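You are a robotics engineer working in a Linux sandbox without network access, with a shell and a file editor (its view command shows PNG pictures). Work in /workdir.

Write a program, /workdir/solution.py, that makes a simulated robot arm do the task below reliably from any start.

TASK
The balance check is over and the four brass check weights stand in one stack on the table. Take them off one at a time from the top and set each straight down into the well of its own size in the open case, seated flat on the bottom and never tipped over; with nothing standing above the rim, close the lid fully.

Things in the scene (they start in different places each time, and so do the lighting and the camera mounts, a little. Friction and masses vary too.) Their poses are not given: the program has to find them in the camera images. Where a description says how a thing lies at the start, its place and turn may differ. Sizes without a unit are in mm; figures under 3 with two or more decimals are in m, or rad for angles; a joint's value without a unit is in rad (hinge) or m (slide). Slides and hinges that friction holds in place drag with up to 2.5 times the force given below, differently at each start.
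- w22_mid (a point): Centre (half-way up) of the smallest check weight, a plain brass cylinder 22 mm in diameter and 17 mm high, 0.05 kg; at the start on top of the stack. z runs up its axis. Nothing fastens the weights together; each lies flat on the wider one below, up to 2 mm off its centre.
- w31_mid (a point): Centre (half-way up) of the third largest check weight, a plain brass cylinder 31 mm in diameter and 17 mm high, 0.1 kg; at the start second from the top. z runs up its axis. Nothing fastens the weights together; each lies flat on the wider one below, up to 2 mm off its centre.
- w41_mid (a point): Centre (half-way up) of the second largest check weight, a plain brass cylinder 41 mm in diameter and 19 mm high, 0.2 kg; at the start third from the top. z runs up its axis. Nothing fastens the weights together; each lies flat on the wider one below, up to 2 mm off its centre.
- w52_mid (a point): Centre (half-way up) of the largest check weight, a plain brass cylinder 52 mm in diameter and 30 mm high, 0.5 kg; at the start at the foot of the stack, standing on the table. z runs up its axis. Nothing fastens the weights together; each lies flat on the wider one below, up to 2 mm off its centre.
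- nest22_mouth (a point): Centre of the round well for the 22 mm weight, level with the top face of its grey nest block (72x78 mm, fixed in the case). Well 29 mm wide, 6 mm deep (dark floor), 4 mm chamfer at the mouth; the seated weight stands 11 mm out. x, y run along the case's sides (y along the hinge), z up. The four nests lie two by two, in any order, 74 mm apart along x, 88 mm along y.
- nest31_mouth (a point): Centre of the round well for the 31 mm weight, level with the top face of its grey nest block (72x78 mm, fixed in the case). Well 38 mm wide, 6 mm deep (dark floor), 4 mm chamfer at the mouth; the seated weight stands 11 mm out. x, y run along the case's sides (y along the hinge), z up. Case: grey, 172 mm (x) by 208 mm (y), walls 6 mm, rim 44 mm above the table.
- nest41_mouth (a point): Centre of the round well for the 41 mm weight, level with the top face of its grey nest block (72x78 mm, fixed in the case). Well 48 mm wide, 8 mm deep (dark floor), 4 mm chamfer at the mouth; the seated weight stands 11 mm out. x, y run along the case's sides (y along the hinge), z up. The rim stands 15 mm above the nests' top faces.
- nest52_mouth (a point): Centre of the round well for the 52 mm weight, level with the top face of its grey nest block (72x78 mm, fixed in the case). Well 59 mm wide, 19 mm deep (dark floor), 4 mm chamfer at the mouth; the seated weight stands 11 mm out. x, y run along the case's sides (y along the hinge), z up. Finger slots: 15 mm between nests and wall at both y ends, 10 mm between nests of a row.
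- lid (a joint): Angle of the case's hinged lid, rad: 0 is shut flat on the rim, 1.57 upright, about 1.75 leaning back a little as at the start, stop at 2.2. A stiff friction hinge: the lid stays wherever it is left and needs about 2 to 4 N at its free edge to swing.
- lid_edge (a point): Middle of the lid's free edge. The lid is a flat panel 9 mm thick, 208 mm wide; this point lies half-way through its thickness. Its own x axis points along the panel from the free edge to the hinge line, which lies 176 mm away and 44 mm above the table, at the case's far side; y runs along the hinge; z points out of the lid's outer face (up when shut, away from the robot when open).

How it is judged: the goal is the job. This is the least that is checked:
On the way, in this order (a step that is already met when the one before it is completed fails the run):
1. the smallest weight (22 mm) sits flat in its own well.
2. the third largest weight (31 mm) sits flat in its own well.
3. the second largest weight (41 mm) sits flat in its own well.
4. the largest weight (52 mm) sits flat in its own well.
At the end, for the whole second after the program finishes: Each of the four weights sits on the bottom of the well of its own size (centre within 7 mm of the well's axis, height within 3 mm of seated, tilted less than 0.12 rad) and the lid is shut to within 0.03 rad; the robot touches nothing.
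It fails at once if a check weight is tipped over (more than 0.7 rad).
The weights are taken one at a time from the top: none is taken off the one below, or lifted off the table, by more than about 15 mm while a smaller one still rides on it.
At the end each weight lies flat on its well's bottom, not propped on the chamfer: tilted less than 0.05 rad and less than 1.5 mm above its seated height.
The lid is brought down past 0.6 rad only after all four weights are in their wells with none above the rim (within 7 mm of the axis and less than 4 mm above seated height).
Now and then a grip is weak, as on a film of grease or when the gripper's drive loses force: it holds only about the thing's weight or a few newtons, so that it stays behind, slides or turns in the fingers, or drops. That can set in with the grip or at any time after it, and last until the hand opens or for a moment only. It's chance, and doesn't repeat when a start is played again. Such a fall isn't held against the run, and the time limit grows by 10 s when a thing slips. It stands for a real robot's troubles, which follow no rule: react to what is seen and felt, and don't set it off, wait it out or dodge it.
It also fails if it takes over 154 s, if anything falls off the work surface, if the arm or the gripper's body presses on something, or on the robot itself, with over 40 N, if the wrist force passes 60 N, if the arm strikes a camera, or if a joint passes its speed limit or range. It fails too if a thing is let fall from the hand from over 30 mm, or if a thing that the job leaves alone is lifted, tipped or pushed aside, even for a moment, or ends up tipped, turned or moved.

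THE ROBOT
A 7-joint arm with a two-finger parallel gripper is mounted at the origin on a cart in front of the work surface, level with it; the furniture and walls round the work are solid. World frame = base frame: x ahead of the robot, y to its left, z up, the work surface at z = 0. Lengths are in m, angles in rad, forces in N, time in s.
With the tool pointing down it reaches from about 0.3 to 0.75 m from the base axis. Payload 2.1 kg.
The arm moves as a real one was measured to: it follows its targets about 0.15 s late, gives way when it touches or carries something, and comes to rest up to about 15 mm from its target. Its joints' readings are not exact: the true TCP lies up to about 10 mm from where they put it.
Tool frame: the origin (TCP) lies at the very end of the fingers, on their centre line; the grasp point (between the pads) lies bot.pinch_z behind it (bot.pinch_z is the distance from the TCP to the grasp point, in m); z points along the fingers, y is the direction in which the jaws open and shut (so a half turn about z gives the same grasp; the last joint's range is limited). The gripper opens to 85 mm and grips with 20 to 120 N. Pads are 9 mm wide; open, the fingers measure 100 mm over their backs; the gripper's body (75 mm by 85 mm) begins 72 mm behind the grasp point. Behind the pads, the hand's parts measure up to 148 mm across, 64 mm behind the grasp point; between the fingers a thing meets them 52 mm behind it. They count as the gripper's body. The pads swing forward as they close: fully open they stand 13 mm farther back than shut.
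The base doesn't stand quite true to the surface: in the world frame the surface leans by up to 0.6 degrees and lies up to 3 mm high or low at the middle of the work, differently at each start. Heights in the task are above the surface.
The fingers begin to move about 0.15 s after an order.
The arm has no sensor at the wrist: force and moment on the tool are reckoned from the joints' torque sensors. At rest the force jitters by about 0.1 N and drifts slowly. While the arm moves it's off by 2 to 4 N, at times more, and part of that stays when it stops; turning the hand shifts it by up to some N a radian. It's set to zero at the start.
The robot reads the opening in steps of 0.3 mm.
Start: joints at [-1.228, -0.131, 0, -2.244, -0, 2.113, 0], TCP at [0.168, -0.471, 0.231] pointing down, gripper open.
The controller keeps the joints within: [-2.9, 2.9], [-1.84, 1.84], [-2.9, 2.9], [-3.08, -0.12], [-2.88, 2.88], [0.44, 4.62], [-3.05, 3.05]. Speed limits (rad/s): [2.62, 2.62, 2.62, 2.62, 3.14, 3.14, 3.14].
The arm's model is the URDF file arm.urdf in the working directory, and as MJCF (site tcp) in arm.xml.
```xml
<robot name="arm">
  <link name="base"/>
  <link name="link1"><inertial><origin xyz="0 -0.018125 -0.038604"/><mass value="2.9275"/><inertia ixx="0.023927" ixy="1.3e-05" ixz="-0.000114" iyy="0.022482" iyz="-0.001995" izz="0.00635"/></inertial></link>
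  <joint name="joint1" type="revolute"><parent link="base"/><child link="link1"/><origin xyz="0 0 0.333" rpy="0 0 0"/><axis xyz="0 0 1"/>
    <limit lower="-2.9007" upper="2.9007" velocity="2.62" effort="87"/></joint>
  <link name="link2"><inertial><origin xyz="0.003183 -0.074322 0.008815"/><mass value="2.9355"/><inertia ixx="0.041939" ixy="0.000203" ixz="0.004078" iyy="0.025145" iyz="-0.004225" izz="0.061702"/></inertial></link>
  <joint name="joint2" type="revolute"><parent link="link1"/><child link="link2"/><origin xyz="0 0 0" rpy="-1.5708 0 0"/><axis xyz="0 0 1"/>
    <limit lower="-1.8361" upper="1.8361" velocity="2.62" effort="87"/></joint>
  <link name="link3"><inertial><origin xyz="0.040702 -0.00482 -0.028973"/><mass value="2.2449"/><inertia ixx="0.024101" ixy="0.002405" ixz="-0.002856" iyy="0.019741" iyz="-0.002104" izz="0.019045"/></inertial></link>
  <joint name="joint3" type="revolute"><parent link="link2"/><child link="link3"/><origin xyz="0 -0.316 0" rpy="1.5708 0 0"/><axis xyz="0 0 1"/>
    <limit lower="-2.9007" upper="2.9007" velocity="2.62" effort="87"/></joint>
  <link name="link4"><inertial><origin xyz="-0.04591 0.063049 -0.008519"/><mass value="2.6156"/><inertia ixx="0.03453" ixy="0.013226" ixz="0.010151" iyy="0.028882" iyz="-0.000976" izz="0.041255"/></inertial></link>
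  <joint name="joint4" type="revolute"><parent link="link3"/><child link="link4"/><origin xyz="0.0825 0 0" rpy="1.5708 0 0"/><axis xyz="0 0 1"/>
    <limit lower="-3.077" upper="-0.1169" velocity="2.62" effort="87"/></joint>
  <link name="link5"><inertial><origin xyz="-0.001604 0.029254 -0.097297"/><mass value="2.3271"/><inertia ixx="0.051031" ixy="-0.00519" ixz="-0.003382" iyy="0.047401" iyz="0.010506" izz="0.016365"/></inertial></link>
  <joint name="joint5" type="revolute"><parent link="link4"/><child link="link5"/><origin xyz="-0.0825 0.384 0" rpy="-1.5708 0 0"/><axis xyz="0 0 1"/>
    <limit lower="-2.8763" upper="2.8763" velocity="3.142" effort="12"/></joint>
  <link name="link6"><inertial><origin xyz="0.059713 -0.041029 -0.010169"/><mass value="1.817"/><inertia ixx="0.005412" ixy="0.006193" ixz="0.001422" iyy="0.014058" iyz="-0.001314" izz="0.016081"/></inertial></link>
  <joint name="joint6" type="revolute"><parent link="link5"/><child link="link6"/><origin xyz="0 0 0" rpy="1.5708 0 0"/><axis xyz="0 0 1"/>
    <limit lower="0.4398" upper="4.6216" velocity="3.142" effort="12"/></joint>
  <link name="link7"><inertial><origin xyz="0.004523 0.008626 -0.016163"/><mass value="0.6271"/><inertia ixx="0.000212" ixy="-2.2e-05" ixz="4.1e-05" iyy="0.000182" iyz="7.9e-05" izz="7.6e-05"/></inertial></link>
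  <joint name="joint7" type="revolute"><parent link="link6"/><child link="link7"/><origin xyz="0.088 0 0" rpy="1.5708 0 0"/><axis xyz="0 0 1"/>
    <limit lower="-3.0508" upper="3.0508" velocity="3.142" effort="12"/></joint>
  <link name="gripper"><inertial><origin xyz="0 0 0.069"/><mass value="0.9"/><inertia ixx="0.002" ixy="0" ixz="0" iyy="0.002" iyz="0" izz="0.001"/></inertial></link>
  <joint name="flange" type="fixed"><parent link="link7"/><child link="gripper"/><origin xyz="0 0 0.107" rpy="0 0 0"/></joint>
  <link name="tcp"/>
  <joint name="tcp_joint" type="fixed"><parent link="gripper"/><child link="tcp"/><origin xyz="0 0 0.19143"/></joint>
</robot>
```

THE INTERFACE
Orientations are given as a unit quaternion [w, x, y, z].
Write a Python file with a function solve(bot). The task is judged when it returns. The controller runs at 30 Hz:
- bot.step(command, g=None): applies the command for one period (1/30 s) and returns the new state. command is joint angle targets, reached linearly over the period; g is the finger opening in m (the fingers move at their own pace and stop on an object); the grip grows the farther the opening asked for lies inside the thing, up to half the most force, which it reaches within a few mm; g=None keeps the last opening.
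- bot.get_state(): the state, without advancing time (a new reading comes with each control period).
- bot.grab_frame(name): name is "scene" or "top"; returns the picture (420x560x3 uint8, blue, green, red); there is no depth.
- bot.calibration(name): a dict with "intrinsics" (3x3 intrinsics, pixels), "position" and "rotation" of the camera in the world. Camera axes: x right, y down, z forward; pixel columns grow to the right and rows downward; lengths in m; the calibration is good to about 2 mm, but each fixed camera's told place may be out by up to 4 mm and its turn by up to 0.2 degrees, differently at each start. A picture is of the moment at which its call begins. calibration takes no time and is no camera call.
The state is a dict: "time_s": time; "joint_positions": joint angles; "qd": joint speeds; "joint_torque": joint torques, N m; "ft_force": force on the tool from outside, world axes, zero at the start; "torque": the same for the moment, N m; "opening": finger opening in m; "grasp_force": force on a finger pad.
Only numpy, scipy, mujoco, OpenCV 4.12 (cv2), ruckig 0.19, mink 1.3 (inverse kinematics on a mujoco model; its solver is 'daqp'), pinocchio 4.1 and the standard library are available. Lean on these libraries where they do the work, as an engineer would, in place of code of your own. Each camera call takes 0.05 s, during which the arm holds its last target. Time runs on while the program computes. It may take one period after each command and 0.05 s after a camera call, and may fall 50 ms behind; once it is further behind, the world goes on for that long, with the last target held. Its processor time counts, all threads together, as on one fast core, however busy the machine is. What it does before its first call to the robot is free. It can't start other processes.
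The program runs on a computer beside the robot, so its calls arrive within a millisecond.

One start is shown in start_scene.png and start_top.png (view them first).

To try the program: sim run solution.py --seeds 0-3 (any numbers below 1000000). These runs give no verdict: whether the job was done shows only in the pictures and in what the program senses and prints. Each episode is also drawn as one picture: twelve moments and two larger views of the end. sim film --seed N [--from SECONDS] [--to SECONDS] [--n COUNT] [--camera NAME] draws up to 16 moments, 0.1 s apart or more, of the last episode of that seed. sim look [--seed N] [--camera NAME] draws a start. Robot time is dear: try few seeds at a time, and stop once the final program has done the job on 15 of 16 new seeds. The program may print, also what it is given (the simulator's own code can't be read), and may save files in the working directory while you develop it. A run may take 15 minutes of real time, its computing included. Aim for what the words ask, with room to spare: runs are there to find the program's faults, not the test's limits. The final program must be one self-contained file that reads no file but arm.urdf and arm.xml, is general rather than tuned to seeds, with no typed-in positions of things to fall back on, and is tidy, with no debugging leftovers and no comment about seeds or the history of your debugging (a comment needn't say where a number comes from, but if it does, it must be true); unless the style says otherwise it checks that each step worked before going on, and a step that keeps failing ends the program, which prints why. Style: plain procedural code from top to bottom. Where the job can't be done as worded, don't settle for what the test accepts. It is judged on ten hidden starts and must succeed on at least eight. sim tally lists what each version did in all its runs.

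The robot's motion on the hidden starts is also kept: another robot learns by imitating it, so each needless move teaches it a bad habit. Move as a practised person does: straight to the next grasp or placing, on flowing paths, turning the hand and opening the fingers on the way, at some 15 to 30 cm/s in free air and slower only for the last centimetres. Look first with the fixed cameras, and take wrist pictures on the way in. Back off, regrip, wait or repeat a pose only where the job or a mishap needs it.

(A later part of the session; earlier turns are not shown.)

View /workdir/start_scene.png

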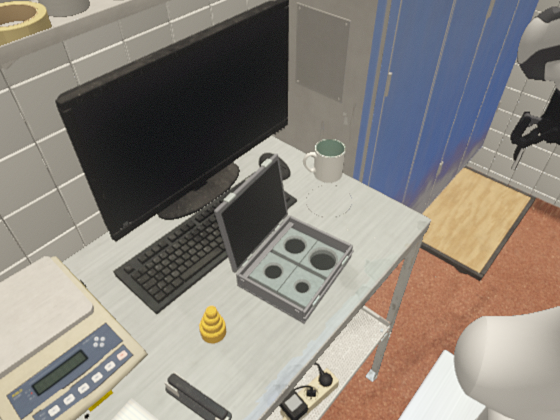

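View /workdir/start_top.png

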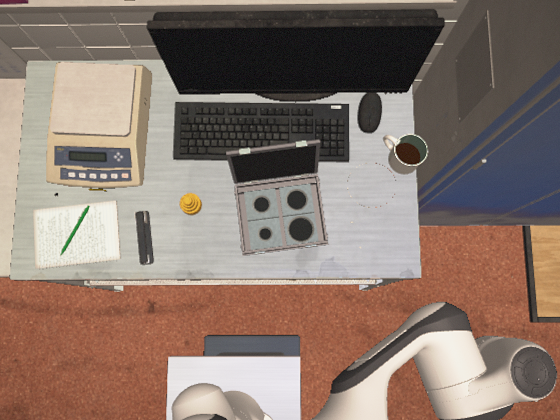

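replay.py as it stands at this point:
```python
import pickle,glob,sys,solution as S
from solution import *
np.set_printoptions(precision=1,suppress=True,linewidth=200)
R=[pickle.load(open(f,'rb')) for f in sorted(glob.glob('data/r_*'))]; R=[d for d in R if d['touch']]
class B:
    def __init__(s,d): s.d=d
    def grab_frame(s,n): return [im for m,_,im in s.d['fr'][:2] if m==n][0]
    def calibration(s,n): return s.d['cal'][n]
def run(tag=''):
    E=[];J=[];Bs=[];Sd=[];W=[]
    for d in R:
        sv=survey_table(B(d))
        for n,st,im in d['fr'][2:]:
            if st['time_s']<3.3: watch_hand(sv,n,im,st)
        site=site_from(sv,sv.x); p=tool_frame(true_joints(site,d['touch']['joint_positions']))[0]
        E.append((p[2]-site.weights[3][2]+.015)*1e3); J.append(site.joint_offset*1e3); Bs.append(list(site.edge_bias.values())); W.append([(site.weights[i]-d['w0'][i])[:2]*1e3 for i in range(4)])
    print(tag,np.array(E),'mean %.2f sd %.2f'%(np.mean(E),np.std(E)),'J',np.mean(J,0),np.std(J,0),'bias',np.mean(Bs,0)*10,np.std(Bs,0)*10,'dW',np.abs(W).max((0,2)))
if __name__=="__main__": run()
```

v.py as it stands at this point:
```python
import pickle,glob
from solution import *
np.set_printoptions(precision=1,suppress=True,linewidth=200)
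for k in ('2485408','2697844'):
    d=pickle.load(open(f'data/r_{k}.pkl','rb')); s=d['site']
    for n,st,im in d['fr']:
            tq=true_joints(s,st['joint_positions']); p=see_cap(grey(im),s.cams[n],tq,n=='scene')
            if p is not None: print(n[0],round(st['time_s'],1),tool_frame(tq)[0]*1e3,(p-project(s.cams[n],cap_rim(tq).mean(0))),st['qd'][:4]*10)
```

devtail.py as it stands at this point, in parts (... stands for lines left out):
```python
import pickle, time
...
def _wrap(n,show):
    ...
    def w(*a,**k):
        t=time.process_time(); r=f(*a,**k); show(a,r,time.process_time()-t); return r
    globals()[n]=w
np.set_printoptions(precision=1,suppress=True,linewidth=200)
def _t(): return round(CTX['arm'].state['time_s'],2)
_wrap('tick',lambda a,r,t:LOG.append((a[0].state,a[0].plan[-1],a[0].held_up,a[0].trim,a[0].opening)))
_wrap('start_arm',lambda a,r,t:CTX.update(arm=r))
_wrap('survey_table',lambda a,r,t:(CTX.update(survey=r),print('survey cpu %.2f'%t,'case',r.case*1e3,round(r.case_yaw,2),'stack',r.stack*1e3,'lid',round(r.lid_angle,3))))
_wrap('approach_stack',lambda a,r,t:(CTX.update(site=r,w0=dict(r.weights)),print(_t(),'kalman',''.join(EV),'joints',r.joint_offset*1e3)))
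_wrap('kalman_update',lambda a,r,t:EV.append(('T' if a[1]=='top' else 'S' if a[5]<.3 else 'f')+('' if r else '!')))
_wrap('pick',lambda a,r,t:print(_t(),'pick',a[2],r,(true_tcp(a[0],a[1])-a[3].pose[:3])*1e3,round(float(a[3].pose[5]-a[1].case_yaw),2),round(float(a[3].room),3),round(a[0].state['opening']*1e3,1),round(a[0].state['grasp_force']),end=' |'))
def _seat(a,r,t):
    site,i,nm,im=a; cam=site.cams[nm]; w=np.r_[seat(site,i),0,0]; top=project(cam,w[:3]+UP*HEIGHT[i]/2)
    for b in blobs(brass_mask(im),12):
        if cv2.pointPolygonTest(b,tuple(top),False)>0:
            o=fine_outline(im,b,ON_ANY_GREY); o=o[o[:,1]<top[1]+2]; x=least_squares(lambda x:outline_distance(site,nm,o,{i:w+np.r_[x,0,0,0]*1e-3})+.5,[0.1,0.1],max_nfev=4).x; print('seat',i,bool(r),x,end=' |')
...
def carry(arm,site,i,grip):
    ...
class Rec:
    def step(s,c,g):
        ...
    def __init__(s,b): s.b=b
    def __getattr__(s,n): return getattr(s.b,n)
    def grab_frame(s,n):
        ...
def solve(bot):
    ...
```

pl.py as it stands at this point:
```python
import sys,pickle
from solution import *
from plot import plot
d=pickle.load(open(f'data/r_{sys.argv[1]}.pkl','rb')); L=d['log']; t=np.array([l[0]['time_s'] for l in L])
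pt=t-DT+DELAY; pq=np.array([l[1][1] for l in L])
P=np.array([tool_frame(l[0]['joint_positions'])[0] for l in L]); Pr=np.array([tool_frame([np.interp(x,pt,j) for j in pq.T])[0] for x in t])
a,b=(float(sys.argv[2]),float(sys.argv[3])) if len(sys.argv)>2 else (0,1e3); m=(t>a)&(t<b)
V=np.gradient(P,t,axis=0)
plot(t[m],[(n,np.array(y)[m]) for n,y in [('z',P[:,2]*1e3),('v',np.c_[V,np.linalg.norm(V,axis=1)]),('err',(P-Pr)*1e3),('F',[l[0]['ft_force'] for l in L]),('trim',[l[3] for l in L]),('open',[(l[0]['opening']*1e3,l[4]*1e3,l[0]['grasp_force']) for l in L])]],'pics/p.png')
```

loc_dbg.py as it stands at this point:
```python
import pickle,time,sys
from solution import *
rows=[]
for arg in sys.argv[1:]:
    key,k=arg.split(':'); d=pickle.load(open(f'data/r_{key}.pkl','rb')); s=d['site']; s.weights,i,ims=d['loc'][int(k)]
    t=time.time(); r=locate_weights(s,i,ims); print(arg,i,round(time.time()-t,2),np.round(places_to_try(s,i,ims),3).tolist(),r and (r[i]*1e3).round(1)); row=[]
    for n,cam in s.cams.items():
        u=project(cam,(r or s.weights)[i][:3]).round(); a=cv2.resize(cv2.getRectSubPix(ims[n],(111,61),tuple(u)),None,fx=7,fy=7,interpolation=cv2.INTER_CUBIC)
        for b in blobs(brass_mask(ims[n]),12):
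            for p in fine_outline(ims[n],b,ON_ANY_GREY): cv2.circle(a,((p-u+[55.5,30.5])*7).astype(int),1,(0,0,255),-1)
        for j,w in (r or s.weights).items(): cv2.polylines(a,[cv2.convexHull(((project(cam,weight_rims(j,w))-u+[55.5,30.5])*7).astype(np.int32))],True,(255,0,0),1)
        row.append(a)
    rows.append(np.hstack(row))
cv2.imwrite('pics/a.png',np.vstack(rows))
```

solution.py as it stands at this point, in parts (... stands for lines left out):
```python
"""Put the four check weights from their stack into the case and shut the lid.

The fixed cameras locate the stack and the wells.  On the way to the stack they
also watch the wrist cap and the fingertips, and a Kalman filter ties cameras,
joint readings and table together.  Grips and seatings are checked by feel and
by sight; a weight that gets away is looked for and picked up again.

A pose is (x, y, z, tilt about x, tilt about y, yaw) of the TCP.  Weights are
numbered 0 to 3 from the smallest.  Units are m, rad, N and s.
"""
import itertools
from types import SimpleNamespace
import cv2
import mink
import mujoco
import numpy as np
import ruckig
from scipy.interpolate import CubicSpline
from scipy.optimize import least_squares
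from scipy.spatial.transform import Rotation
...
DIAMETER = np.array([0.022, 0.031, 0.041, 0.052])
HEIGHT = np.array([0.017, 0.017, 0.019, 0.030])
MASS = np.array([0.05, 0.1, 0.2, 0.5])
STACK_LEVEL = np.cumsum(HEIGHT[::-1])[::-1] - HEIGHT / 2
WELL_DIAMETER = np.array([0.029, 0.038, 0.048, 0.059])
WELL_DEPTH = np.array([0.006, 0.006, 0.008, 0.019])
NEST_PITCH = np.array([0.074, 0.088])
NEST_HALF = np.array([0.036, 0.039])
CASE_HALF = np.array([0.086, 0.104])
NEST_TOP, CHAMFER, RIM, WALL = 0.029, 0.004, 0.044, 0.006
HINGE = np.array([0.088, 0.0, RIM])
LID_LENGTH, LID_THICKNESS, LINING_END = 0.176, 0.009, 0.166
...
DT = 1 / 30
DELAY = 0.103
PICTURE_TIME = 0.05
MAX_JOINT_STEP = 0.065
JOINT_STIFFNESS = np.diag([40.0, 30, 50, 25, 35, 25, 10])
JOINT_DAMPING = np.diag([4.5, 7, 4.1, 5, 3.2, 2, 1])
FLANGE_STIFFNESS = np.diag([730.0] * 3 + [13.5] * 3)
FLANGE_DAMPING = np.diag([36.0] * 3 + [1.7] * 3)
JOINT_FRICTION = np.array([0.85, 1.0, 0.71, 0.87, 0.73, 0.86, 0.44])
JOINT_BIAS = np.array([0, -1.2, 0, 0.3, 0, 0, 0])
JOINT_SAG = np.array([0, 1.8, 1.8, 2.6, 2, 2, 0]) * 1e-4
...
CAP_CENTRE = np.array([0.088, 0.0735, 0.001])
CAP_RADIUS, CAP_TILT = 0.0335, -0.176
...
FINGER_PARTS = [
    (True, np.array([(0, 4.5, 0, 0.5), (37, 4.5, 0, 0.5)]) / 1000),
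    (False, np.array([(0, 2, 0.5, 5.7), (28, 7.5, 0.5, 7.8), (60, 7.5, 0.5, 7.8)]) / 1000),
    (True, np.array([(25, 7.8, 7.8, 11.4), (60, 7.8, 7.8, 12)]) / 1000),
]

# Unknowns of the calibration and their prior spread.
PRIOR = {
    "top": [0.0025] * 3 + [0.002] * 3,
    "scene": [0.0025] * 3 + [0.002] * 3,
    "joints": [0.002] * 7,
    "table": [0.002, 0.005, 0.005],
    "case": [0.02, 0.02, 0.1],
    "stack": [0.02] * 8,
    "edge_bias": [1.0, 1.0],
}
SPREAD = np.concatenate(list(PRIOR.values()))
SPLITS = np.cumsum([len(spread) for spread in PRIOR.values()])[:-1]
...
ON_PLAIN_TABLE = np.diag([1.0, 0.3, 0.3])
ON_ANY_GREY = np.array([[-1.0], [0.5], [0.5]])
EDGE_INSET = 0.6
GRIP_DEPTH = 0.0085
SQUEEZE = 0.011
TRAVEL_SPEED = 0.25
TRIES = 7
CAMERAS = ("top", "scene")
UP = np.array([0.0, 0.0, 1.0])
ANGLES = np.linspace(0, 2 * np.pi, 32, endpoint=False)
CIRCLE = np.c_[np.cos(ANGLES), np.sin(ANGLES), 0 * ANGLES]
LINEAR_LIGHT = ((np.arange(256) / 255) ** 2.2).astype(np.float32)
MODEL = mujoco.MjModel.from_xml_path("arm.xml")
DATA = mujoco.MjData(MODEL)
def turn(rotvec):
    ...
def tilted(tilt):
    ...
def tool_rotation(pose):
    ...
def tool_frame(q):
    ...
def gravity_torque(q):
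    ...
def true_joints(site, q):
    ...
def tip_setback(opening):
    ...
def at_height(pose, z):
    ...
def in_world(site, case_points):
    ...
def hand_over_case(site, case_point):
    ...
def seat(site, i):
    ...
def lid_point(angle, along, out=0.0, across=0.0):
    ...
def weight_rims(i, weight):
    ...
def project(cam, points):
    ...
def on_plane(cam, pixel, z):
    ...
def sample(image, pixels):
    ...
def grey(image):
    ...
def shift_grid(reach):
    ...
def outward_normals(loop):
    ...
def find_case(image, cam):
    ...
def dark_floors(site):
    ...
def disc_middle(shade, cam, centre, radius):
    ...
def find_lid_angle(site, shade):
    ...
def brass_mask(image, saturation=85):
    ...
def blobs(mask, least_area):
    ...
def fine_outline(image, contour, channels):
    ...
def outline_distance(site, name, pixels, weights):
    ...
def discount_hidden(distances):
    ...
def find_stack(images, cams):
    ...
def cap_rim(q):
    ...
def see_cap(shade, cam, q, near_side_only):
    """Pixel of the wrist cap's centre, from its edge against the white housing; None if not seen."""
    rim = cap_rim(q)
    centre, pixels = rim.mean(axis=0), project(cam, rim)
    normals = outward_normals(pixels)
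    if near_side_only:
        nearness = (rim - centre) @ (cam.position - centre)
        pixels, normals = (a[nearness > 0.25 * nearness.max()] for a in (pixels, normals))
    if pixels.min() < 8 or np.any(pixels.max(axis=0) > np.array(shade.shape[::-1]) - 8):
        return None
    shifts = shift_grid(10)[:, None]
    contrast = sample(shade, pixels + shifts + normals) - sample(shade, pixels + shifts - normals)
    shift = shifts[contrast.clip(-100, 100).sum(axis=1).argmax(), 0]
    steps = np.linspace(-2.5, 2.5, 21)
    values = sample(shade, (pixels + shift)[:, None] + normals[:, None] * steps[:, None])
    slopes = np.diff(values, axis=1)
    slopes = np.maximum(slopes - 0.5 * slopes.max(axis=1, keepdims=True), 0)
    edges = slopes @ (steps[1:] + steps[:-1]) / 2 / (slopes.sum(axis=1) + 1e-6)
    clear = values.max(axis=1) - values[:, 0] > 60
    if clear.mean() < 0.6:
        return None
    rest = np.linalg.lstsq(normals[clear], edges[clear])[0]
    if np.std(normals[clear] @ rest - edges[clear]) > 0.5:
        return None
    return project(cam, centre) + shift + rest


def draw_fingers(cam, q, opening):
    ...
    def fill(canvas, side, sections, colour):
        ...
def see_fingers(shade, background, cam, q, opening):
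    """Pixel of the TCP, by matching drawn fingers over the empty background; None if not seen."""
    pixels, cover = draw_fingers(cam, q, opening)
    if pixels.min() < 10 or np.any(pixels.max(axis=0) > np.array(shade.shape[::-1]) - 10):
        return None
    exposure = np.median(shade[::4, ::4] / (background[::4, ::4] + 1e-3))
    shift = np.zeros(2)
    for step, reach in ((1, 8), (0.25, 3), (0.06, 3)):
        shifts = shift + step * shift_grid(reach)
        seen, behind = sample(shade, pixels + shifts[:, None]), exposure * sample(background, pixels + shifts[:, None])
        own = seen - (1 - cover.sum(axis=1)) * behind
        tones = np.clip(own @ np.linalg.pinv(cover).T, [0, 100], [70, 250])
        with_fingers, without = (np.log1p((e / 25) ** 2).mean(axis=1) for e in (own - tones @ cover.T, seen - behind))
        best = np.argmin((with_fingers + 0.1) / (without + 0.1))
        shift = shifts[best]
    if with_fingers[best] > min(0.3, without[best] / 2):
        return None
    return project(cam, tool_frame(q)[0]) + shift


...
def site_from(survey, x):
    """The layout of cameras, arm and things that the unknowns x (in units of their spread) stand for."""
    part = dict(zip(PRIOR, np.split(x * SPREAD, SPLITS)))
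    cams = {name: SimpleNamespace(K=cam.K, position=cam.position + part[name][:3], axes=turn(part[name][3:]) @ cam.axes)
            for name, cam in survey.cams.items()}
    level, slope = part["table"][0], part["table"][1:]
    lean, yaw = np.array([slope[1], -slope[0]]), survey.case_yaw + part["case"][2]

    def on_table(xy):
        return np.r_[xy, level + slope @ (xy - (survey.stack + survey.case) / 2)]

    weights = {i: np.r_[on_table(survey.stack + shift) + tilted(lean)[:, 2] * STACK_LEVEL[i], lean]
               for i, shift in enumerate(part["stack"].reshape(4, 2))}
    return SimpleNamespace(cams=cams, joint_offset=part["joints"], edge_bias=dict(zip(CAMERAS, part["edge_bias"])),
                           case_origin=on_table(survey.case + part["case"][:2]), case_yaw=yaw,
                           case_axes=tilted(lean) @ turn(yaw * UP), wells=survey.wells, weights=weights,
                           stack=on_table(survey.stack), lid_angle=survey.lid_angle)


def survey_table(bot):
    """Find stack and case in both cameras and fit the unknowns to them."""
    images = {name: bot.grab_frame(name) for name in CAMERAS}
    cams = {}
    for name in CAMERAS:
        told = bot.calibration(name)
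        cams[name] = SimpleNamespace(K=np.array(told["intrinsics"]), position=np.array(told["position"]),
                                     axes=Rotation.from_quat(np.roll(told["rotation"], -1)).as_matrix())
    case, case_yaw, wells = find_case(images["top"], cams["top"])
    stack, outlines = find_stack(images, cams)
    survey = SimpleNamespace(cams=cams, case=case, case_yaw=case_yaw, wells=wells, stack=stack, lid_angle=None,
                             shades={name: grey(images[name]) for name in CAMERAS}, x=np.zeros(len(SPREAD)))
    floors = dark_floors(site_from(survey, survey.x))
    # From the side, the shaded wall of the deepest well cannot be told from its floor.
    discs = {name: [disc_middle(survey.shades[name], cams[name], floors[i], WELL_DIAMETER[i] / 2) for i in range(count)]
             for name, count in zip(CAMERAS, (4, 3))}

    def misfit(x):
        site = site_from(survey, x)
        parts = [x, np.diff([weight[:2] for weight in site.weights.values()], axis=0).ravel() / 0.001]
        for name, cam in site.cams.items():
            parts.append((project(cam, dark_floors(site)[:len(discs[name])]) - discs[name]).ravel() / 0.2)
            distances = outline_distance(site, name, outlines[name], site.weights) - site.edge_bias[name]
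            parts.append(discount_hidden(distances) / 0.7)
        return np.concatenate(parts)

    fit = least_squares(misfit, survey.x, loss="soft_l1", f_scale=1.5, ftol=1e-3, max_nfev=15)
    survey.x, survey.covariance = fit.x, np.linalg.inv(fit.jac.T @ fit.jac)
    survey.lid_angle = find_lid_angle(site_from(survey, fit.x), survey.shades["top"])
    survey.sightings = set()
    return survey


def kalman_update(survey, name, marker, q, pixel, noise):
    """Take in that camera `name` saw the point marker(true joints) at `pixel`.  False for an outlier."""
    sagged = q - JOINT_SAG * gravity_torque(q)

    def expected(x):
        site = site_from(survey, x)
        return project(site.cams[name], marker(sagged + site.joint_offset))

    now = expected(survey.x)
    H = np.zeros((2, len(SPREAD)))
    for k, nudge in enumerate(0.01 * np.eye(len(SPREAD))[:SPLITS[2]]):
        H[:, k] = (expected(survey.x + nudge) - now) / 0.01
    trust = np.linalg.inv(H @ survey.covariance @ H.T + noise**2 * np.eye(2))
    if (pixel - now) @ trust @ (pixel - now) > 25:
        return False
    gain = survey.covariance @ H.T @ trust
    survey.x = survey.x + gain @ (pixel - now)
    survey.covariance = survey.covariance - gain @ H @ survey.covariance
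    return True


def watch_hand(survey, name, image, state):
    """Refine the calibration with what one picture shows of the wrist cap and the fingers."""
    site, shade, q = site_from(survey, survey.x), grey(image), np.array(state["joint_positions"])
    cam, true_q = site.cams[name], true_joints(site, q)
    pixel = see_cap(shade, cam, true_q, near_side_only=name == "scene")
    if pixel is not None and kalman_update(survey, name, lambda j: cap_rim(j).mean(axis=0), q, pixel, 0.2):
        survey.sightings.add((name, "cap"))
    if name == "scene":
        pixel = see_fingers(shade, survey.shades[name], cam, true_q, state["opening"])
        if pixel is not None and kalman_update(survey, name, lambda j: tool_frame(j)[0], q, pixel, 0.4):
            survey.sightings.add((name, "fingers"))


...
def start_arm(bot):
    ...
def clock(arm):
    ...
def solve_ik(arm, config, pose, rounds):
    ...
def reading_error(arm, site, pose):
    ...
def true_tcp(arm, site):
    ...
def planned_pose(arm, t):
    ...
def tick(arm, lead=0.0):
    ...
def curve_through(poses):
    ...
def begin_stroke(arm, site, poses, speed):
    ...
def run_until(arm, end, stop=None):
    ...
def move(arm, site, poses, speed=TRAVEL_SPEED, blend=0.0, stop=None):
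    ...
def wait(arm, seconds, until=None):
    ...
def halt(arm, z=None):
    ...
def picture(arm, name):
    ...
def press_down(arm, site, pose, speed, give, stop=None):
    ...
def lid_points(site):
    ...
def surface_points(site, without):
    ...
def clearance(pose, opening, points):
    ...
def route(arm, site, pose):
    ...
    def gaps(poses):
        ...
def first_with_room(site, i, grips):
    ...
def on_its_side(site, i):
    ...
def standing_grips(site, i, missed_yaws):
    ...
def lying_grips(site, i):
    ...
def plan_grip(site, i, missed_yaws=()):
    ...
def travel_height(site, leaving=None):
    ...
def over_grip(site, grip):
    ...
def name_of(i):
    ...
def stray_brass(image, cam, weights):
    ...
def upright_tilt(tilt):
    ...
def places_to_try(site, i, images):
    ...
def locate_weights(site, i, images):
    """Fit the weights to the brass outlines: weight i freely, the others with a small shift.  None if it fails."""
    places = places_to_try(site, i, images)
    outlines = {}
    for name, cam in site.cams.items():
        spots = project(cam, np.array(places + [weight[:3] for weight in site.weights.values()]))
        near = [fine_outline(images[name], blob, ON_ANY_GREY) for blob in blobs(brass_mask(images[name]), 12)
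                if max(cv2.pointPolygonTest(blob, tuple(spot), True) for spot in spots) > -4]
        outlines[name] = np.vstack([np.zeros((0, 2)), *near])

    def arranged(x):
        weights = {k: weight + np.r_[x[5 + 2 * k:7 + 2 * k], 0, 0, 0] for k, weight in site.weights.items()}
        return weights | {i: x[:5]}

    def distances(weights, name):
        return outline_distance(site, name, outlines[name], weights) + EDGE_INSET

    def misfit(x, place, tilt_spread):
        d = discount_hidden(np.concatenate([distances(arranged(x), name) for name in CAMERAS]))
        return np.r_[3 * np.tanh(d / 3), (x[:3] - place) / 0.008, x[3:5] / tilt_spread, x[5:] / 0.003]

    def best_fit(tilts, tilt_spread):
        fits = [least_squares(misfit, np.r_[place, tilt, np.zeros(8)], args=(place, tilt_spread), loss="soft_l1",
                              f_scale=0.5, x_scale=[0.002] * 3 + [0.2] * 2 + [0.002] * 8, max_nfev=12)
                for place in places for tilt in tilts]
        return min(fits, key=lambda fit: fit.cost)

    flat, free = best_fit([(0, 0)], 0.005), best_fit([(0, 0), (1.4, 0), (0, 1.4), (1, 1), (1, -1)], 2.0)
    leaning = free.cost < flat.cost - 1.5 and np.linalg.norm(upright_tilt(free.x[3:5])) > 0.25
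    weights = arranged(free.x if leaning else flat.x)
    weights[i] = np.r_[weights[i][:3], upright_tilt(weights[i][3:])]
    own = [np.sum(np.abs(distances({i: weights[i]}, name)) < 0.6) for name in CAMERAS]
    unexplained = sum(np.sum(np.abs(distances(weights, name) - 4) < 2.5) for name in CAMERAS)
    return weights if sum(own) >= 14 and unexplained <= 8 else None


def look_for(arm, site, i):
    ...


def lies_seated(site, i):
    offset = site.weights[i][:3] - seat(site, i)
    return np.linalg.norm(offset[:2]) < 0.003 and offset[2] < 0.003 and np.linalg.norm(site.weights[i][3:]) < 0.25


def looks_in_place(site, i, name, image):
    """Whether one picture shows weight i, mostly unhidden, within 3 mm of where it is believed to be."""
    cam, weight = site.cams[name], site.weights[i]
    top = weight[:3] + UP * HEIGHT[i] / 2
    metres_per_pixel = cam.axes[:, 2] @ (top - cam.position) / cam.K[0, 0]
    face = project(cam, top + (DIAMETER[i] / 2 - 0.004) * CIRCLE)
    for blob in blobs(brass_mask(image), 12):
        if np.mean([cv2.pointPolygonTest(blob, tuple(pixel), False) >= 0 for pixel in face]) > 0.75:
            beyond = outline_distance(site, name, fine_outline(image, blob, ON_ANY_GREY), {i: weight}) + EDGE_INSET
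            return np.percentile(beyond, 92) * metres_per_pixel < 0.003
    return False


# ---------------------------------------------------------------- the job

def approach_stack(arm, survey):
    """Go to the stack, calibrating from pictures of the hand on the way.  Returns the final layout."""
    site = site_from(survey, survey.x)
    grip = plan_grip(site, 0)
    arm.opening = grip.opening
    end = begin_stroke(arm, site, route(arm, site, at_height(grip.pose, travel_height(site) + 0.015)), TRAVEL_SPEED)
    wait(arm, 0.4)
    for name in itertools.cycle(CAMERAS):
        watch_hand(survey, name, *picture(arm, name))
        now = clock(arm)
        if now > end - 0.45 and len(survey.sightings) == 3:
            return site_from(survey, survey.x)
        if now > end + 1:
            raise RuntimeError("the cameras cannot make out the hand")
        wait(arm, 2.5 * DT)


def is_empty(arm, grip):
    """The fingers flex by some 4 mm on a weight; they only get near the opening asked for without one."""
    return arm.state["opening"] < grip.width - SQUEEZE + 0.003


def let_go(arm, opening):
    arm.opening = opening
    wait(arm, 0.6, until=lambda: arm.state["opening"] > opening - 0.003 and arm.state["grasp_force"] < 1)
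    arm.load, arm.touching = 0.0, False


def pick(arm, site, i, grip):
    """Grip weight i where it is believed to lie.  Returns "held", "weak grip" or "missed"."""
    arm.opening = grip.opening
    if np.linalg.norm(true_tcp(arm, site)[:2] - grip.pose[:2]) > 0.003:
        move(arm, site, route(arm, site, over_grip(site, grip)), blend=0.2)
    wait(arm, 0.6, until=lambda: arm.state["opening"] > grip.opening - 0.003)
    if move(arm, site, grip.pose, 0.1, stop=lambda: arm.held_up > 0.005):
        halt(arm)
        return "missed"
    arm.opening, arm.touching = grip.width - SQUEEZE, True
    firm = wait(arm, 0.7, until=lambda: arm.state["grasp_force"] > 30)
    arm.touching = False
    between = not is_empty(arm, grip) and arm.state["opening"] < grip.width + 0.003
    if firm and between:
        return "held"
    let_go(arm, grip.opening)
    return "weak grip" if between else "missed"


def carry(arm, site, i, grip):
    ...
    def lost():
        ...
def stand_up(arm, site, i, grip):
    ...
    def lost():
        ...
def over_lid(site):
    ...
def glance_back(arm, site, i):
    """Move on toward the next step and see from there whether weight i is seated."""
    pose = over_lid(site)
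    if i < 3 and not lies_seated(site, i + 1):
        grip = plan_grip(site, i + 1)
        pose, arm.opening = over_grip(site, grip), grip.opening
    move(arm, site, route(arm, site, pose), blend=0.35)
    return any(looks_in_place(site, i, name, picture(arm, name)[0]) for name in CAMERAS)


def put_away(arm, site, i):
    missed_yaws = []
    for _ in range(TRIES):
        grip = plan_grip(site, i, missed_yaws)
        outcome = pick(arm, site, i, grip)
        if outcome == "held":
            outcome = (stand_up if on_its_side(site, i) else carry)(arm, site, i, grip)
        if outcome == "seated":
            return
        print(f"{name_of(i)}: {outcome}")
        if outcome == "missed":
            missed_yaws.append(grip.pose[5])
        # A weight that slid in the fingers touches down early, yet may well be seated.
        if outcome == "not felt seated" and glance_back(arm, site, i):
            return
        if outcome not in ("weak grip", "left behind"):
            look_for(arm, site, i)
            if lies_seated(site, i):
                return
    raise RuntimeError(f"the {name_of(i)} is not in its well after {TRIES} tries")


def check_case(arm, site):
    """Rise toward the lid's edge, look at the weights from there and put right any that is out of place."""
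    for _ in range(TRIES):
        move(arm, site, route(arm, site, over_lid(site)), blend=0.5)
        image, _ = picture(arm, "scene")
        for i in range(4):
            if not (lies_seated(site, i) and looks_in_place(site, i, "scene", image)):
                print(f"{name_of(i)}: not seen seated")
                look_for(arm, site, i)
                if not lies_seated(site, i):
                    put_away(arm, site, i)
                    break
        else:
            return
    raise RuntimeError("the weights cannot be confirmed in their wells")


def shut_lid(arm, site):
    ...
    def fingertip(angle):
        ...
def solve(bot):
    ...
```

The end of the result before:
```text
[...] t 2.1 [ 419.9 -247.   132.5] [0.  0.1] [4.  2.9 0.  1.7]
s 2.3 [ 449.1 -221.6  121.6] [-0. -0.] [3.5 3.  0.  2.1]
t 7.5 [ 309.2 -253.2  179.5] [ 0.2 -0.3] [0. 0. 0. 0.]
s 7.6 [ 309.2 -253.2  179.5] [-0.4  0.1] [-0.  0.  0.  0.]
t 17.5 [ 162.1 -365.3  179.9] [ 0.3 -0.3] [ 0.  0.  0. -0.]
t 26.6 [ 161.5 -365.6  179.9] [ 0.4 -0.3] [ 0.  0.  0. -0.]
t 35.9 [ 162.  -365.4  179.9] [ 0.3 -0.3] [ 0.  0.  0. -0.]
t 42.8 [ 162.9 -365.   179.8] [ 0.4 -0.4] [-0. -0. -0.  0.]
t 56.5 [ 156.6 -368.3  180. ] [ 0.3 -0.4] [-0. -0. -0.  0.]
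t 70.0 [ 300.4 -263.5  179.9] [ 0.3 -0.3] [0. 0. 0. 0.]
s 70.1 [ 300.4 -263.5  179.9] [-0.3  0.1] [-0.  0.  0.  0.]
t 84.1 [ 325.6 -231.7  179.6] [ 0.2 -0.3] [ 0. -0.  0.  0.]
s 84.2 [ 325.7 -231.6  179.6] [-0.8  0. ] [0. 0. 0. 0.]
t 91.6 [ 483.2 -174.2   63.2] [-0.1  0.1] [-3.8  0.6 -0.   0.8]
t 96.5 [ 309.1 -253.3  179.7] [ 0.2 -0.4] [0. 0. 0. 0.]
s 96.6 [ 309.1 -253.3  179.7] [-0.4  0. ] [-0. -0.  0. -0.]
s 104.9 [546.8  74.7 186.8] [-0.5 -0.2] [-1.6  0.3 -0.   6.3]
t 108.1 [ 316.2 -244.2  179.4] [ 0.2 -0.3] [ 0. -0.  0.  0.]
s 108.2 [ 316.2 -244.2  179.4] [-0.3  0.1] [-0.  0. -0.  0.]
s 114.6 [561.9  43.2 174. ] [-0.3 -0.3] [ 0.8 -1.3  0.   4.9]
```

```bash
cd /workdir; python - <<'E'
s=open('solution.py').read()
def rep(a,b,n=1):
    global s
    assert s.count(a)==n,(a,s.count(a)); s=s.replace(a,b)
rep('''    "table": [0.002''','''    "lag": [0.008],
    "table": [0.002''')
rep('''    return SimpleNamespace(cams=cams, joint_offset=part["joints"], edge_bias=dict(zip(CAMERAS, part["edge_bias"])),
''','''    return SimpleNamespace(cams=cams, joint_offset=part["joints"], picture_lag=part["lag"][0],
                           edge_bias=dict(zip(CAMERAS, part["edge_bias"])),
''')
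rep('def kalman_update(survey, name, marker, q, pixel, noise):','def kalman_update(survey, name, marker, state, pixel, noise):')
rep('    sagged = q - JOINT_SAG * gravity_torque(q)','    sagged = state["joint_positions"] - JOINT_SAG * gravity_torque(state["joint_positions"])')
rep('marker(sagged + site.joint_offset))','marker(sagged + site.joint_offset - site.picture_lag * state["qd"]))')
rep('[:SPLITS[2]]','[:SPLITS[3]]')
rep('''    site, shade, q = site_from(survey, survey.x), grey(image), np.array(state["joint_positions"])
    cam, true_q = site.cams[name], true_joints(site, q)''','''    site, shade = site_from(survey, survey.x), grey(image)
    cam, true_q = site.cams[name], true_joints(site, state["joint_positions"])''')
rep(', q, pixel, 0.',', state, pixel, 0.',2)
open('solution.py','w').write(s)
E
cat > v.py <<'E'
import pickle,glob,solution as S
from solution import *
from replay import B
KU=S.kalman_update
for f in sorted(glob.glob('data/r_*')):
    d=pickle.load(open(f,'rb')); sv=survey_table(B(d)); obs=[]
    def ku(sv,name,marker,st,pixel,noise): r=KU(sv,name,marker,st,pixel,noise); obs.append((name,marker,st,pixel,noise,r)); return r
    S.kalman_update=ku; out=[]
    for T0,T1 in ((-1,3.3),(3.3,200)):
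        for n,st,im in d['fr']:
            if T0<st['time_s']<T1 and not(n=='scene' and st['time_s']<.1): watch_hand(sv,n,im,st)
        s=site_from(sv,sv.x); out+=[round(s.picture_lag*1e3,1),round(np.sqrt(sv.covariance[19,19])*8,1)]
    res=np.array([(o[3]-project(s.cams[o[0]],o[1](true_joints(s,o[2]['joint_positions'])-s.picture_lag*o[2]['qd']))) for o in obs if o[4]<.3])
    print(f[7:14],np.array(out),'cap rms',np.sqrt((res**2).mean()).round(2),len(res),'rej',sum(not o[5] for o in obs),'t',np.array([st['time_s'] for n,st,im in d['fr'][:5]])*1e3)
E
python v.py
```

```text
2462503 [0.7 1.5 0.9 1.4] cap rms 0.12 12 rej 0 t [   0.    50.   675.   858.3 1041.7]
2485408 [ 9.5  6.  13.3  1.1] cap rms 0.22 10 rej 0 t [   0.    50.   691.7  875.  1058.3]
2513413 [3.4 5.8 5.9 1.2] cap rms 0.12 14 rej 0 t [   0.    50.   650.   833.3 1016.7]
2513993 [-0.4  5.9  4.   0.9] cap rms 0.13 15 rej 0 t [   0.    50.   675.   858.3 1041.7]
2536783 [3.7 1.7 4.5 1.2] cap rms 0.06 8 rej 0 t [   0.    50.   675.   858.3 1041.7]
2572419 [-0.2  5.6  1.1  3. ] cap rms 0.1 10 rej 0 t [  0.   50.  625.  808.3 991.7]
2652073 [ 0.7  1.6 -0.1  1.1] cap rms 0.09 10 rej 0 t [   0.    50.   675.   858.3 1041.7]
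2662362 [ 0.6  1.5 -0.   1.1] cap rms 0.14 16 rej 0 t [   0.    50.   675.   858.3 1041.7]
2697423 [-1.8  5.9 -1.8  5.9] cap rms 0.1 8 rej 0 t [   0.    50.   675.   858.3 1041.7]
2697844 [0.7 1.7 0.8 0.5] cap rms 0.15 27 rej 0 t [   0.    50.   650.   833.3 1016.7]
2816765 [0.2 5.9 2.4 2.1] cap rms 0.08 8 rej 0 t [   0.    50.   675.   858.3 1041.7]
2836818 [-2.6  5.7 -2.6  5.7] cap rms 0.12 11 rej 0 t [   0.    50.   675.   858.3 1041.7]
```

```bash
cd /workdir; python - <<'E'
s=open('solution.py').read()
def rep(a,b,n=1):
    global s
    assert s.count(a)==n,(a,s.count(a)); s=s.replace(a,b)
rep('"lag": [0.008],','"picture_lag": [0.01, 0.01],')
rep('''joint_offset=part["joints"], picture_lag=part["lag"][0],
''','''joint_offset=part["joints"], picture_lag=dict(zip(CAMERAS, part["picture_lag"])),
''')
rep('site.picture_lag * state','site.picture_lag[name] * state')
rep('''    images = {name: bot.grab_frame(name) for name in CAMERAS}
    cams = {}''','''    at_rest = bot.get_state()
    images = {name: bot.grab_frame(name) for name in CAMERAS}
    cams = {}''')
rep('''    survey.sightings = set()
''','''    survey.sightings = set()
    watch_hand(survey, "top", images["top"], at_rest)
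''')
a=s.index('    wait(arm, 0.4)\n'); b=s.index('def is_empty')
s=s[:a]+'''    names = itertools.cycle(CAMERAS)
    wait(arm, 0.3)
    while clock(arm) < end - 0.45:
        wait(arm, 2.5 * DT)
        name = next(names)
        watch_hand(survey, name, *picture(arm, name))
    site = site_from(survey, survey.x)
    begin_stroke(arm, site, over_grip(site, plan_grip(site, 0)), 0.04)
    # Pictures of the slowed hand are the ones least spoilt by the cameras' lag.
    run_until(arm, end - 0.15)
    for _ in range(TRIES):
        for name in CAMERAS:
            watch_hand(survey, name, *picture(arm, name))
        if len(survey.sightings) == 3:
            return site_from(survey, survey.x)
    raise RuntimeError("the cameras cannot make out the hand")


'''+s[b:]
a=s.index('def looks_in_place'); b=s.index('# ---------------------------------------------------------------- the job')
s=s[:a]+'''def looks_seated(site, i, name, image, tolerance):
    """Whether one picture shows weight i, mostly unhidden, within `tolerance` of the middle of its well."""
    cam, seated = site.cams[name], np.r_[seat(site, i), 0, 0]
    top = seated[:3] + UP * HEIGHT[i] / 2
    metres_per_pixel = cam.axes[:, 2] @ (top - cam.position) / cam.K[0, 0]
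    face = project(cam, top + (DIAMETER[i] / 2 - 0.007) * CIRCLE)
    for blob in blobs(brass_mask(image), 12):
        if np.mean([cv2.pointPolygonTest(blob, tuple(pixel), False) >= 0 for pixel in face]) > 0.7:
            beyond = outline_distance(site, name, fine_outline(image, blob, ON_ANY_GREY), {i: seated}) + EDGE_INSET
            return np.percentile(beyond, 92) * metres_per_pixel < tolerance
    return False


'''+s[b:]
rep('looks_in_place(site, i, name, picture(arm, name)[0])','looks_seated(site, i, name, picture(arm, name)[0], 0.0035)')
rep('not (lies_seated(site, i) and looks_in_place(site, i, "scene", image))','not looks_seated(site, i, "scene", image, 0.005)')
rep('- 4) < 2.5) for','- 4.5) < 2.5) for'); rep('unexplained <= 8','unexplained <= 12')
rep('''also watch the wrist cap and the fingertips, and a Kalman filter ties cameras,
joint readings and table together.''','''also watch the wrist cap and the fingertips, and a Kalman filter ties cameras,
joint readings and table together.''')
open('solution.py','w').write(s)
s=open('devtail.py').read()
s=s.replace('looks_in_place','looks_seated').replace("site,i,nm,im=a;","site,i,nm,im,_=a;").replace("[0.1,0.1],max_nfev=4","[0.,0.]").replace("'joints',r.joint_offset*1e3","'lag',np.array(list(r.picture_lag.values()))*1e3")
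open('devtail.py','w').write(s)
E
./mk 1; sim run dev.py --seeds 100-102 | cut -c1-230; sim run dev.py --seeds 2 | cut -c1-230
```

```text
seed 100: ran (36.58 s, 0.17 s of it while the program computed)
  peaks (forces smoothed over 0.04 s; joint_speed as a share of its limit): {'wrist_N': 18.27, 'joint_speed': 0.27}
  printed:
    survey cpu 0.15 case [464.6  68. ] -0.19 stack [ 479.8 -208.9] lid 1.81
    2.7 kalman fTfTfTSfTSfTSf lag [11.7 12.9]
    3.6 pick 0 held [0.6 0.3 0.4] 0.0 0.01 17.2 63 |6.57   press True [1.3 0.7 1.2] [-0.4  2.1  7.4]
    9.83 pick 1 held [ 0.3 -0.7  0.5] 0.0 0.011 26.5 63 |12.8   press True [1.2 0.6 0.3] [0.1 1.8 5.4]
    15.93 pick 2 held [ 0.4 -0.7  0.7] 0.0 0.014 36.7 63 |18.77   press True [ 1.5 -0.   1.2] [-1.2  1.8  5.2]
    21.73 pick 3 held [ 0.4 -0.8  1. ] 0.0 0.084 47.9 65 |25.1   press True [1.5 0.3 0.4] [0.  2.1 0.6]
    seat 0 True [2.4 0.8] |seat 1 True [2.3 1. ] |seat 2 True [2.7 0.1] |seat 3 True [1.5 0.9] |30.45   press True [-1.5 -0.5  1.3] [-1.4  2.9 15.4]
    done: four weights seated, lid shut
    end 31.42
    34.65   press True [-0.2 -0.5 -0.3] [-1.2  2.5  6.5]
    key 2485408
seed 101: ran (37.2 s, 0.25 s of it while the program computed)
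  peaks (forces smoothed over 0.04 s; joint_speed as a share of its limit): {'wrist_N': 17.99, 'joint_speed': 0.31}
  printed:
    survey cpu 0.21 case [ 467.3 -274.4] 0.04 stack [565.4 -59.3] lid 1.75
    bow 3.47 kalman TTfTfTSfTSfTSfTSfTTSf lag [-0.  -2.6]
    4.37 pick 0 held [0.4 0.9 0.5] 0.0 0.01 17.5 63 |bow 7.37   press True [ 0.6 -1.5 -2. ] [-4. -1. -0.]
    22 mm weight: not felt seated
    bow seat 0 True [ 0.4 -1.7] |10.52 pick 1 held [0.6 0.3 0.7] 0.0 0.011 26.8 62 |bow 13.05   press True [ 0.7 -0.8 -0.3] [-4.  -0.2  3.4]
    bow 15.78 pick 2 held [0.7 0.5 1. ] 0.0 0.014 37.0 62 |bow 18.88   press True [ 0.  -1.3 -0.5] [-3.8 -1.6  4.2]
    bow 22.12 pick 3 held [0.7 0.4 1.1] 0.0 0.024 48.2 65 |bow 25.52   press True [ 0.6 -0.9 -0.4] [-2.5 -1.3  1.2]
    seat 0 True [-0.4  0.1] |seat 1 True [-0.2  0.4] |seat 2 True [-0.2 -0.3] |seat 3 True [-0.6  0.8] |31.07   press True [-1.6  0.2 -0.5] [-3.7 -0.8 15.7]
    done: four weights seated, lid shut
    end 32.07
    35.23   press True [-0.   0.6 -0.1] [-5.3 -0.9  8.5]
    key 2368885
seed 102: ran (35.74 s, 0.23 s of it while the program computed)
  peaks (forces smoothed over 0.04 s; joint_speed as a share of its limit): {'wrist_N': 20.94, 'joint_speed': 0.32}
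  printed:
    survey cpu 0.19 case [467.2  89.2] -0.08 stack [ 531. -115.] lid 1.725
    3.12 kalman TfTfTSfTSfTSfTSfTSf lag [-0.1 -0.9]
    4.06 pick 0 held [0.6 0.7 0.4] 0.0 0.01 17.2 63 |bow 6.46   press True [1.1 0.8 0.4] [-0.2 -0.2  4.3]
    bow 9.19 pick 1 held [ 0.5 -0.4  0.6] 0.0 0.011 26.8 62 |bow 11.66   press True [1.2 0.2 0.7] [-0.8  0.6  4.8]
    bow 14.36 pick 2 held [ 0.7 -0.6  0.7] 0.0 0.011 37.0 63 |bow 17.46   press True [0.9 1.3 0.5] [-0.5 -0.6  4.7]
    bow 20.73 pick 3 held [ 0.7 -0.5  1. ] 0.0 0.01 47.9 65 |bow 24.39   press True [0.6 1.1 0.2] [-1.2 -0.   1.6]
    seat 0 True [1.3 2.1] |seat 1 True [1.4 1.1] |seat 2 True [1.4 2. ] |seat 3 True [0.2 2.1] |29.74   press True [-1.7  0.2  0.3] [-1.   1.7 16.9]
    done: four weights seated, lid shut
    end 30.74
    33.77   press True [-0.  -0.5 -0.6] [-4.1 -0.2  7.4]
    key 2759971
seed 100 drawn, picture: /workdir/pics/film_44_100.png
seed 101 drawn, picture: /workdir/pics/film_44_101.png
seed 102 drawn, picture: /workdir/pics/film_44_102.png
3 run
seed 2: ran (42.63 s, 0.5 s of it while the program computed)
  peaks (forces smoothed over 0.04 s; joint_speed as a share of its limit): {'wrist_N': 19.52, 'joint_speed': 0.29}
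  printed:
    survey cpu 0.13 case [476.6 -55.6] -0.17 stack [ 517.8 -269.1] lid 1.835
    2.67 kalman TTfTfTfTSfTTSf lag [4.  4.1]
    3.57 pick 0 held [0.6 0.6 0.3] 0.0 0.01 17.2 62 |22 mm weight: left behind
    5.37 pick 0 missed [-0.   0.4  0.4] 0.0 0.01 41.5 0 |22 mm weight: missed
    8.13   locate 0 (array([  20.2, -165.4,   40.4]), array([ 521.8, -271. ,   72.2,   -0. ,    0. ])) cpu 0.28
    11.32 pick 0 held [0.5 0.2 0.3] -0.52 0.008 17.5 62 |bow 13.95   press True [ 1.3 -0.  -2.6] [-1.3  0.2 11.9]
    22 mm weight: not felt seated
    bow seat 0 True [-0.2  1.8] |16.62 pick 1 held [ 0.1 -0.8  0.5] 0.0 0.011 26.5 63 |19.38   press True [ 1.3 -0.5  1.5] [-0.8  1.1  5.3]
    22.32 pick 2 held [ 0.3 -0.9  0.7] 0.0 0.014 36.7 63 |24.92   press True [ 1.1 -0.6  1.2] [-1.  -0.7  4.4]
    27.72 pick 3 held [ 0.5 -0.8  1.1] 0.0 0.017 47.9 65 |bow 31.18   press True [1.3 0.6 1.2] [-1.  -0.2  1.2]
    seat 0 True [-0.2  1.8] |seat 1 True [0.5 0.9] |seat 2 True [0.6 0.9] |seat 3 True [-0.4  2.3] |36.57   press True [-1.5 -0.1  0.3] [-4.   2.  16.2]
    done: four weights seated, lid shut
    end 37.57
    40.67   press True [-0.1 -0.6 -1.3] [-2.7  1.4  7.8]
    key 2536783
seed 2 drawn, picture: /workdir/pics/film_45_2.png
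1 run
```

```bash
cd /workdir; sed -i 's/def pick(arm, site, i, grip):/def pick(arm, site, grip):/; s/outcome = pick(arm, site, i, grip)/outcome = pick(arm, site, grip)/; s/"""Grip weight i where it is believed to lie\./"""Go in and close the fingers as planned./' solution.py; sed -i "/^_wrap('pick'/{s/a\[2\],r,/r,/;s/a\[3\]/a[2]/g}" devtail.py; awk 'length>120{print FNR}' solution.py; md5sum solution.py; sim run solution.py --seeds 200-207
```

```text
9719caae37a533837dc86627010d47dc  solution.py
seed 200: ran (35.14 s, 0.23 s of it while the program computed)
  peaks (forces smoothed over 0.04 s; joint_speed as a share of its limit): {'wrist_N': 20.4, 'joint_speed': 0.31}
  printed:
    done: four weights seated, lid shut
seed 201: ran (29.93 s, 0.18 s of it while the program computed)
  peaks (forces smoothed over 0.04 s; joint_speed as a share of its limit): {'wrist_N': 19.85, 'joint_speed': 0.27}
  printed:
    done: four weights seated, lid shut
seed 202: ran (32.42 s, 0.19 s of it while the program computed)
  peaks (forces smoothed over 0.04 s; joint_speed as a share of its limit): {'wrist_N': 18.78, 'joint_speed': 0.29}
  printed:
    done: four weights seated, lid shut
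seed 203: ran (33.49 s, 0.17 s of it while the program computed)
  peaks (forces smoothed over 0.04 s; joint_speed as a share of its limit): {'wrist_N': 20.39, 'joint_speed': 0.39}
  printed:
    done: four weights seated, lid shut
seed 204: ran (31.2 s, 0.15 s of it while the program computed)
  peaks (forces smoothed over 0.04 s; joint_speed as a share of its limit): {'wrist_N': 20.73, 'joint_speed': 0.31}
  printed:
    done: four weights seated, lid shut
seed 205: ran (30.7 s, 0.15 s of it while the program computed)
  peaks (forces smoothed over 0.04 s; joint_speed as a share of its limit): {'wrist_N': 18.76, 'joint_speed': 0.3}
  printed:
    done: four weights seated, lid shut
seed 206: ran (5.15 s, 0.15 s of it while the program computed)
  peaks (forces smoothed over 0.04 s; joint_speed as a share of its limit): {'wrist_N': 1.11, 'joint_speed': 0.24}
  printed:
    stopped: the cameras cannot make out the hand
seed 207: ran (32.77 s, 0.19 s of it while the program computed)
  peaks (forces smoothed over 0.04 s; joint_speed as a share of its limit): {'wrist_N': 18.48, 'joint_speed': 0.28}
  printed:
    done: four weights seated, lid shut
seed 200 drawn, picture: /workdir/pics/film_53_200.png
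seed 201 drawn, picture: /workdir/pics/film_53_201.png
seed 202 drawn, picture: /workdir/pics/film_53_202.png
seed 203 drawn, picture: /workdir/pics/film_53_203.png
seed 204 drawn, picture: /workdir/pics/film_53_204.png
seed 205 drawn, picture: /workdir/pics/film_53_205.png
seed 206 drawn, picture: /workdir/pics/film_53_206.png
seed 207 drawn, picture: /workdir/pics/film_53_207.png
8 run
```

```bash
cd /workdir; ./mk 0; sim run dev.py --seeds 206 | tee /tmp/o; K=$(grep -o 'key [0-9]*' /tmp/o | cut -c5-); cat > v.py <<'E'
import pickle,sys,inspect,solution as S
from solution import *
from replay import B
d=pickle.load(open(f'data/r_{sys.argv[1]}.pkl','rb'))
B.get_state=lambda s:s.d['fr'][0][1]
src=inspect.getsource(see_cap).replace("    if clear.mean()","    print('  cap clear',clear.mean(),shift,np.median(values.max(1)-values[:,0]))\n    if clear.mean()").replace("    if np.std","    print('  std',np.std(normals[clear] @ rest - edges[clear]))\n    if np.std"); exec(src,S.__dict__)
src=inspect.getsource(see_fingers).replace("    if with_fingers[best]","    print('  fing',shift,round(with_fingers[best],2),round(without[best],2))\n    if with_fingers[best]"); exec(src,S.__dict__)
sv=survey_table(B(d))
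for n,st,im in d['fr'][2:18]: print(n,st['time_s'],end=''); watch_hand(sv,n,im,st)
print(sv.sightings)
cv2.imwrite('pics/a.png',cv2.resize(np.hstack([d['fr'][-2][2],d['fr'][-1][2]]),None,fx=1.6,fy=1.6))
E
python v.py $K
```

View /workdir/pics/a.png

```text
seed 206: stopped at 3.85 s: the program stopped with an error, or used up its computing time (3.85 s, 0.15 s of it while the program computed)
  peaks (forces smoothed over 0.04 s; joint_speed as a share of its limit): {'wrist_N': 1.11, 'joint_speed': 0.23}
  printed:
    Traceback (most recent call last):
      File "/workdir/dev.py", line 1091, in solve
        _solve(bot); arm,site=CTX['arm'],CTX['site']; print('end',_t())
                                         ~~~^^^^^^^^
    KeyError: 'site'
    survey cpu 0.12 case [509.9  80.3] -0.07 stack [ 590.5 -339.3] lid 1.835
    stopped: the cameras cannot make out the hand
    key 2462286
seed 206 drawn, picture: /workdir/pics/film_54_206.png
1 run
  cap clear 0.625 [-2  0] 85.57849
  std 0.18320960187626475
top 0.6833  cap clear 0.59375 [0 1] 82.77558
scene 0.8667  fing [0.8 0.4] 0.09 0.54
top 1.05  cap clear 0.625 [0 1] 82.042534
  std 0.10775963478001871
scene 1.2333  fing [ 0.6 -0.1] 0.09 0.46
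top 1.4167  cap clear 0.6875 [0 1] 78.363144
  std 0.08374271180486208
scene 1.6  fing [ 0.6 -0.1] 0.05 0.4
top 1.7833  cap clear 0.59375 [0 1] 76.201935
scene 1.9667  fing [ 0.5 -0.2] 0.06 0.39
top 2.15  cap clear 0.625 [0 1] 73.04155
  std 0.09898200754323067
scene 2.3333  fing [ 0.4 -0.9] 0.05 0.49
top 2.7167  cap clear 0.71875 [0 0] 83.47867
  std 0.12342406189423794
scene 2.8  fing [-0.1 -0.7] 0.04 0.61
top 2.8833  cap clear 0.71875 [0 0] 81.816315
  std 0.13591751642853725
scene 2.9667  fing [-0.1 -0.6] 0.05 0.65
top 3.05  cap clear 0.71875 [0 0] 82.32684
  std 0.10588356385402733
scene 3.1333  fing [-0.1 -0.4] 0.05 0.66
{('scene', 'fingers'), ('top', 'cap')}
```

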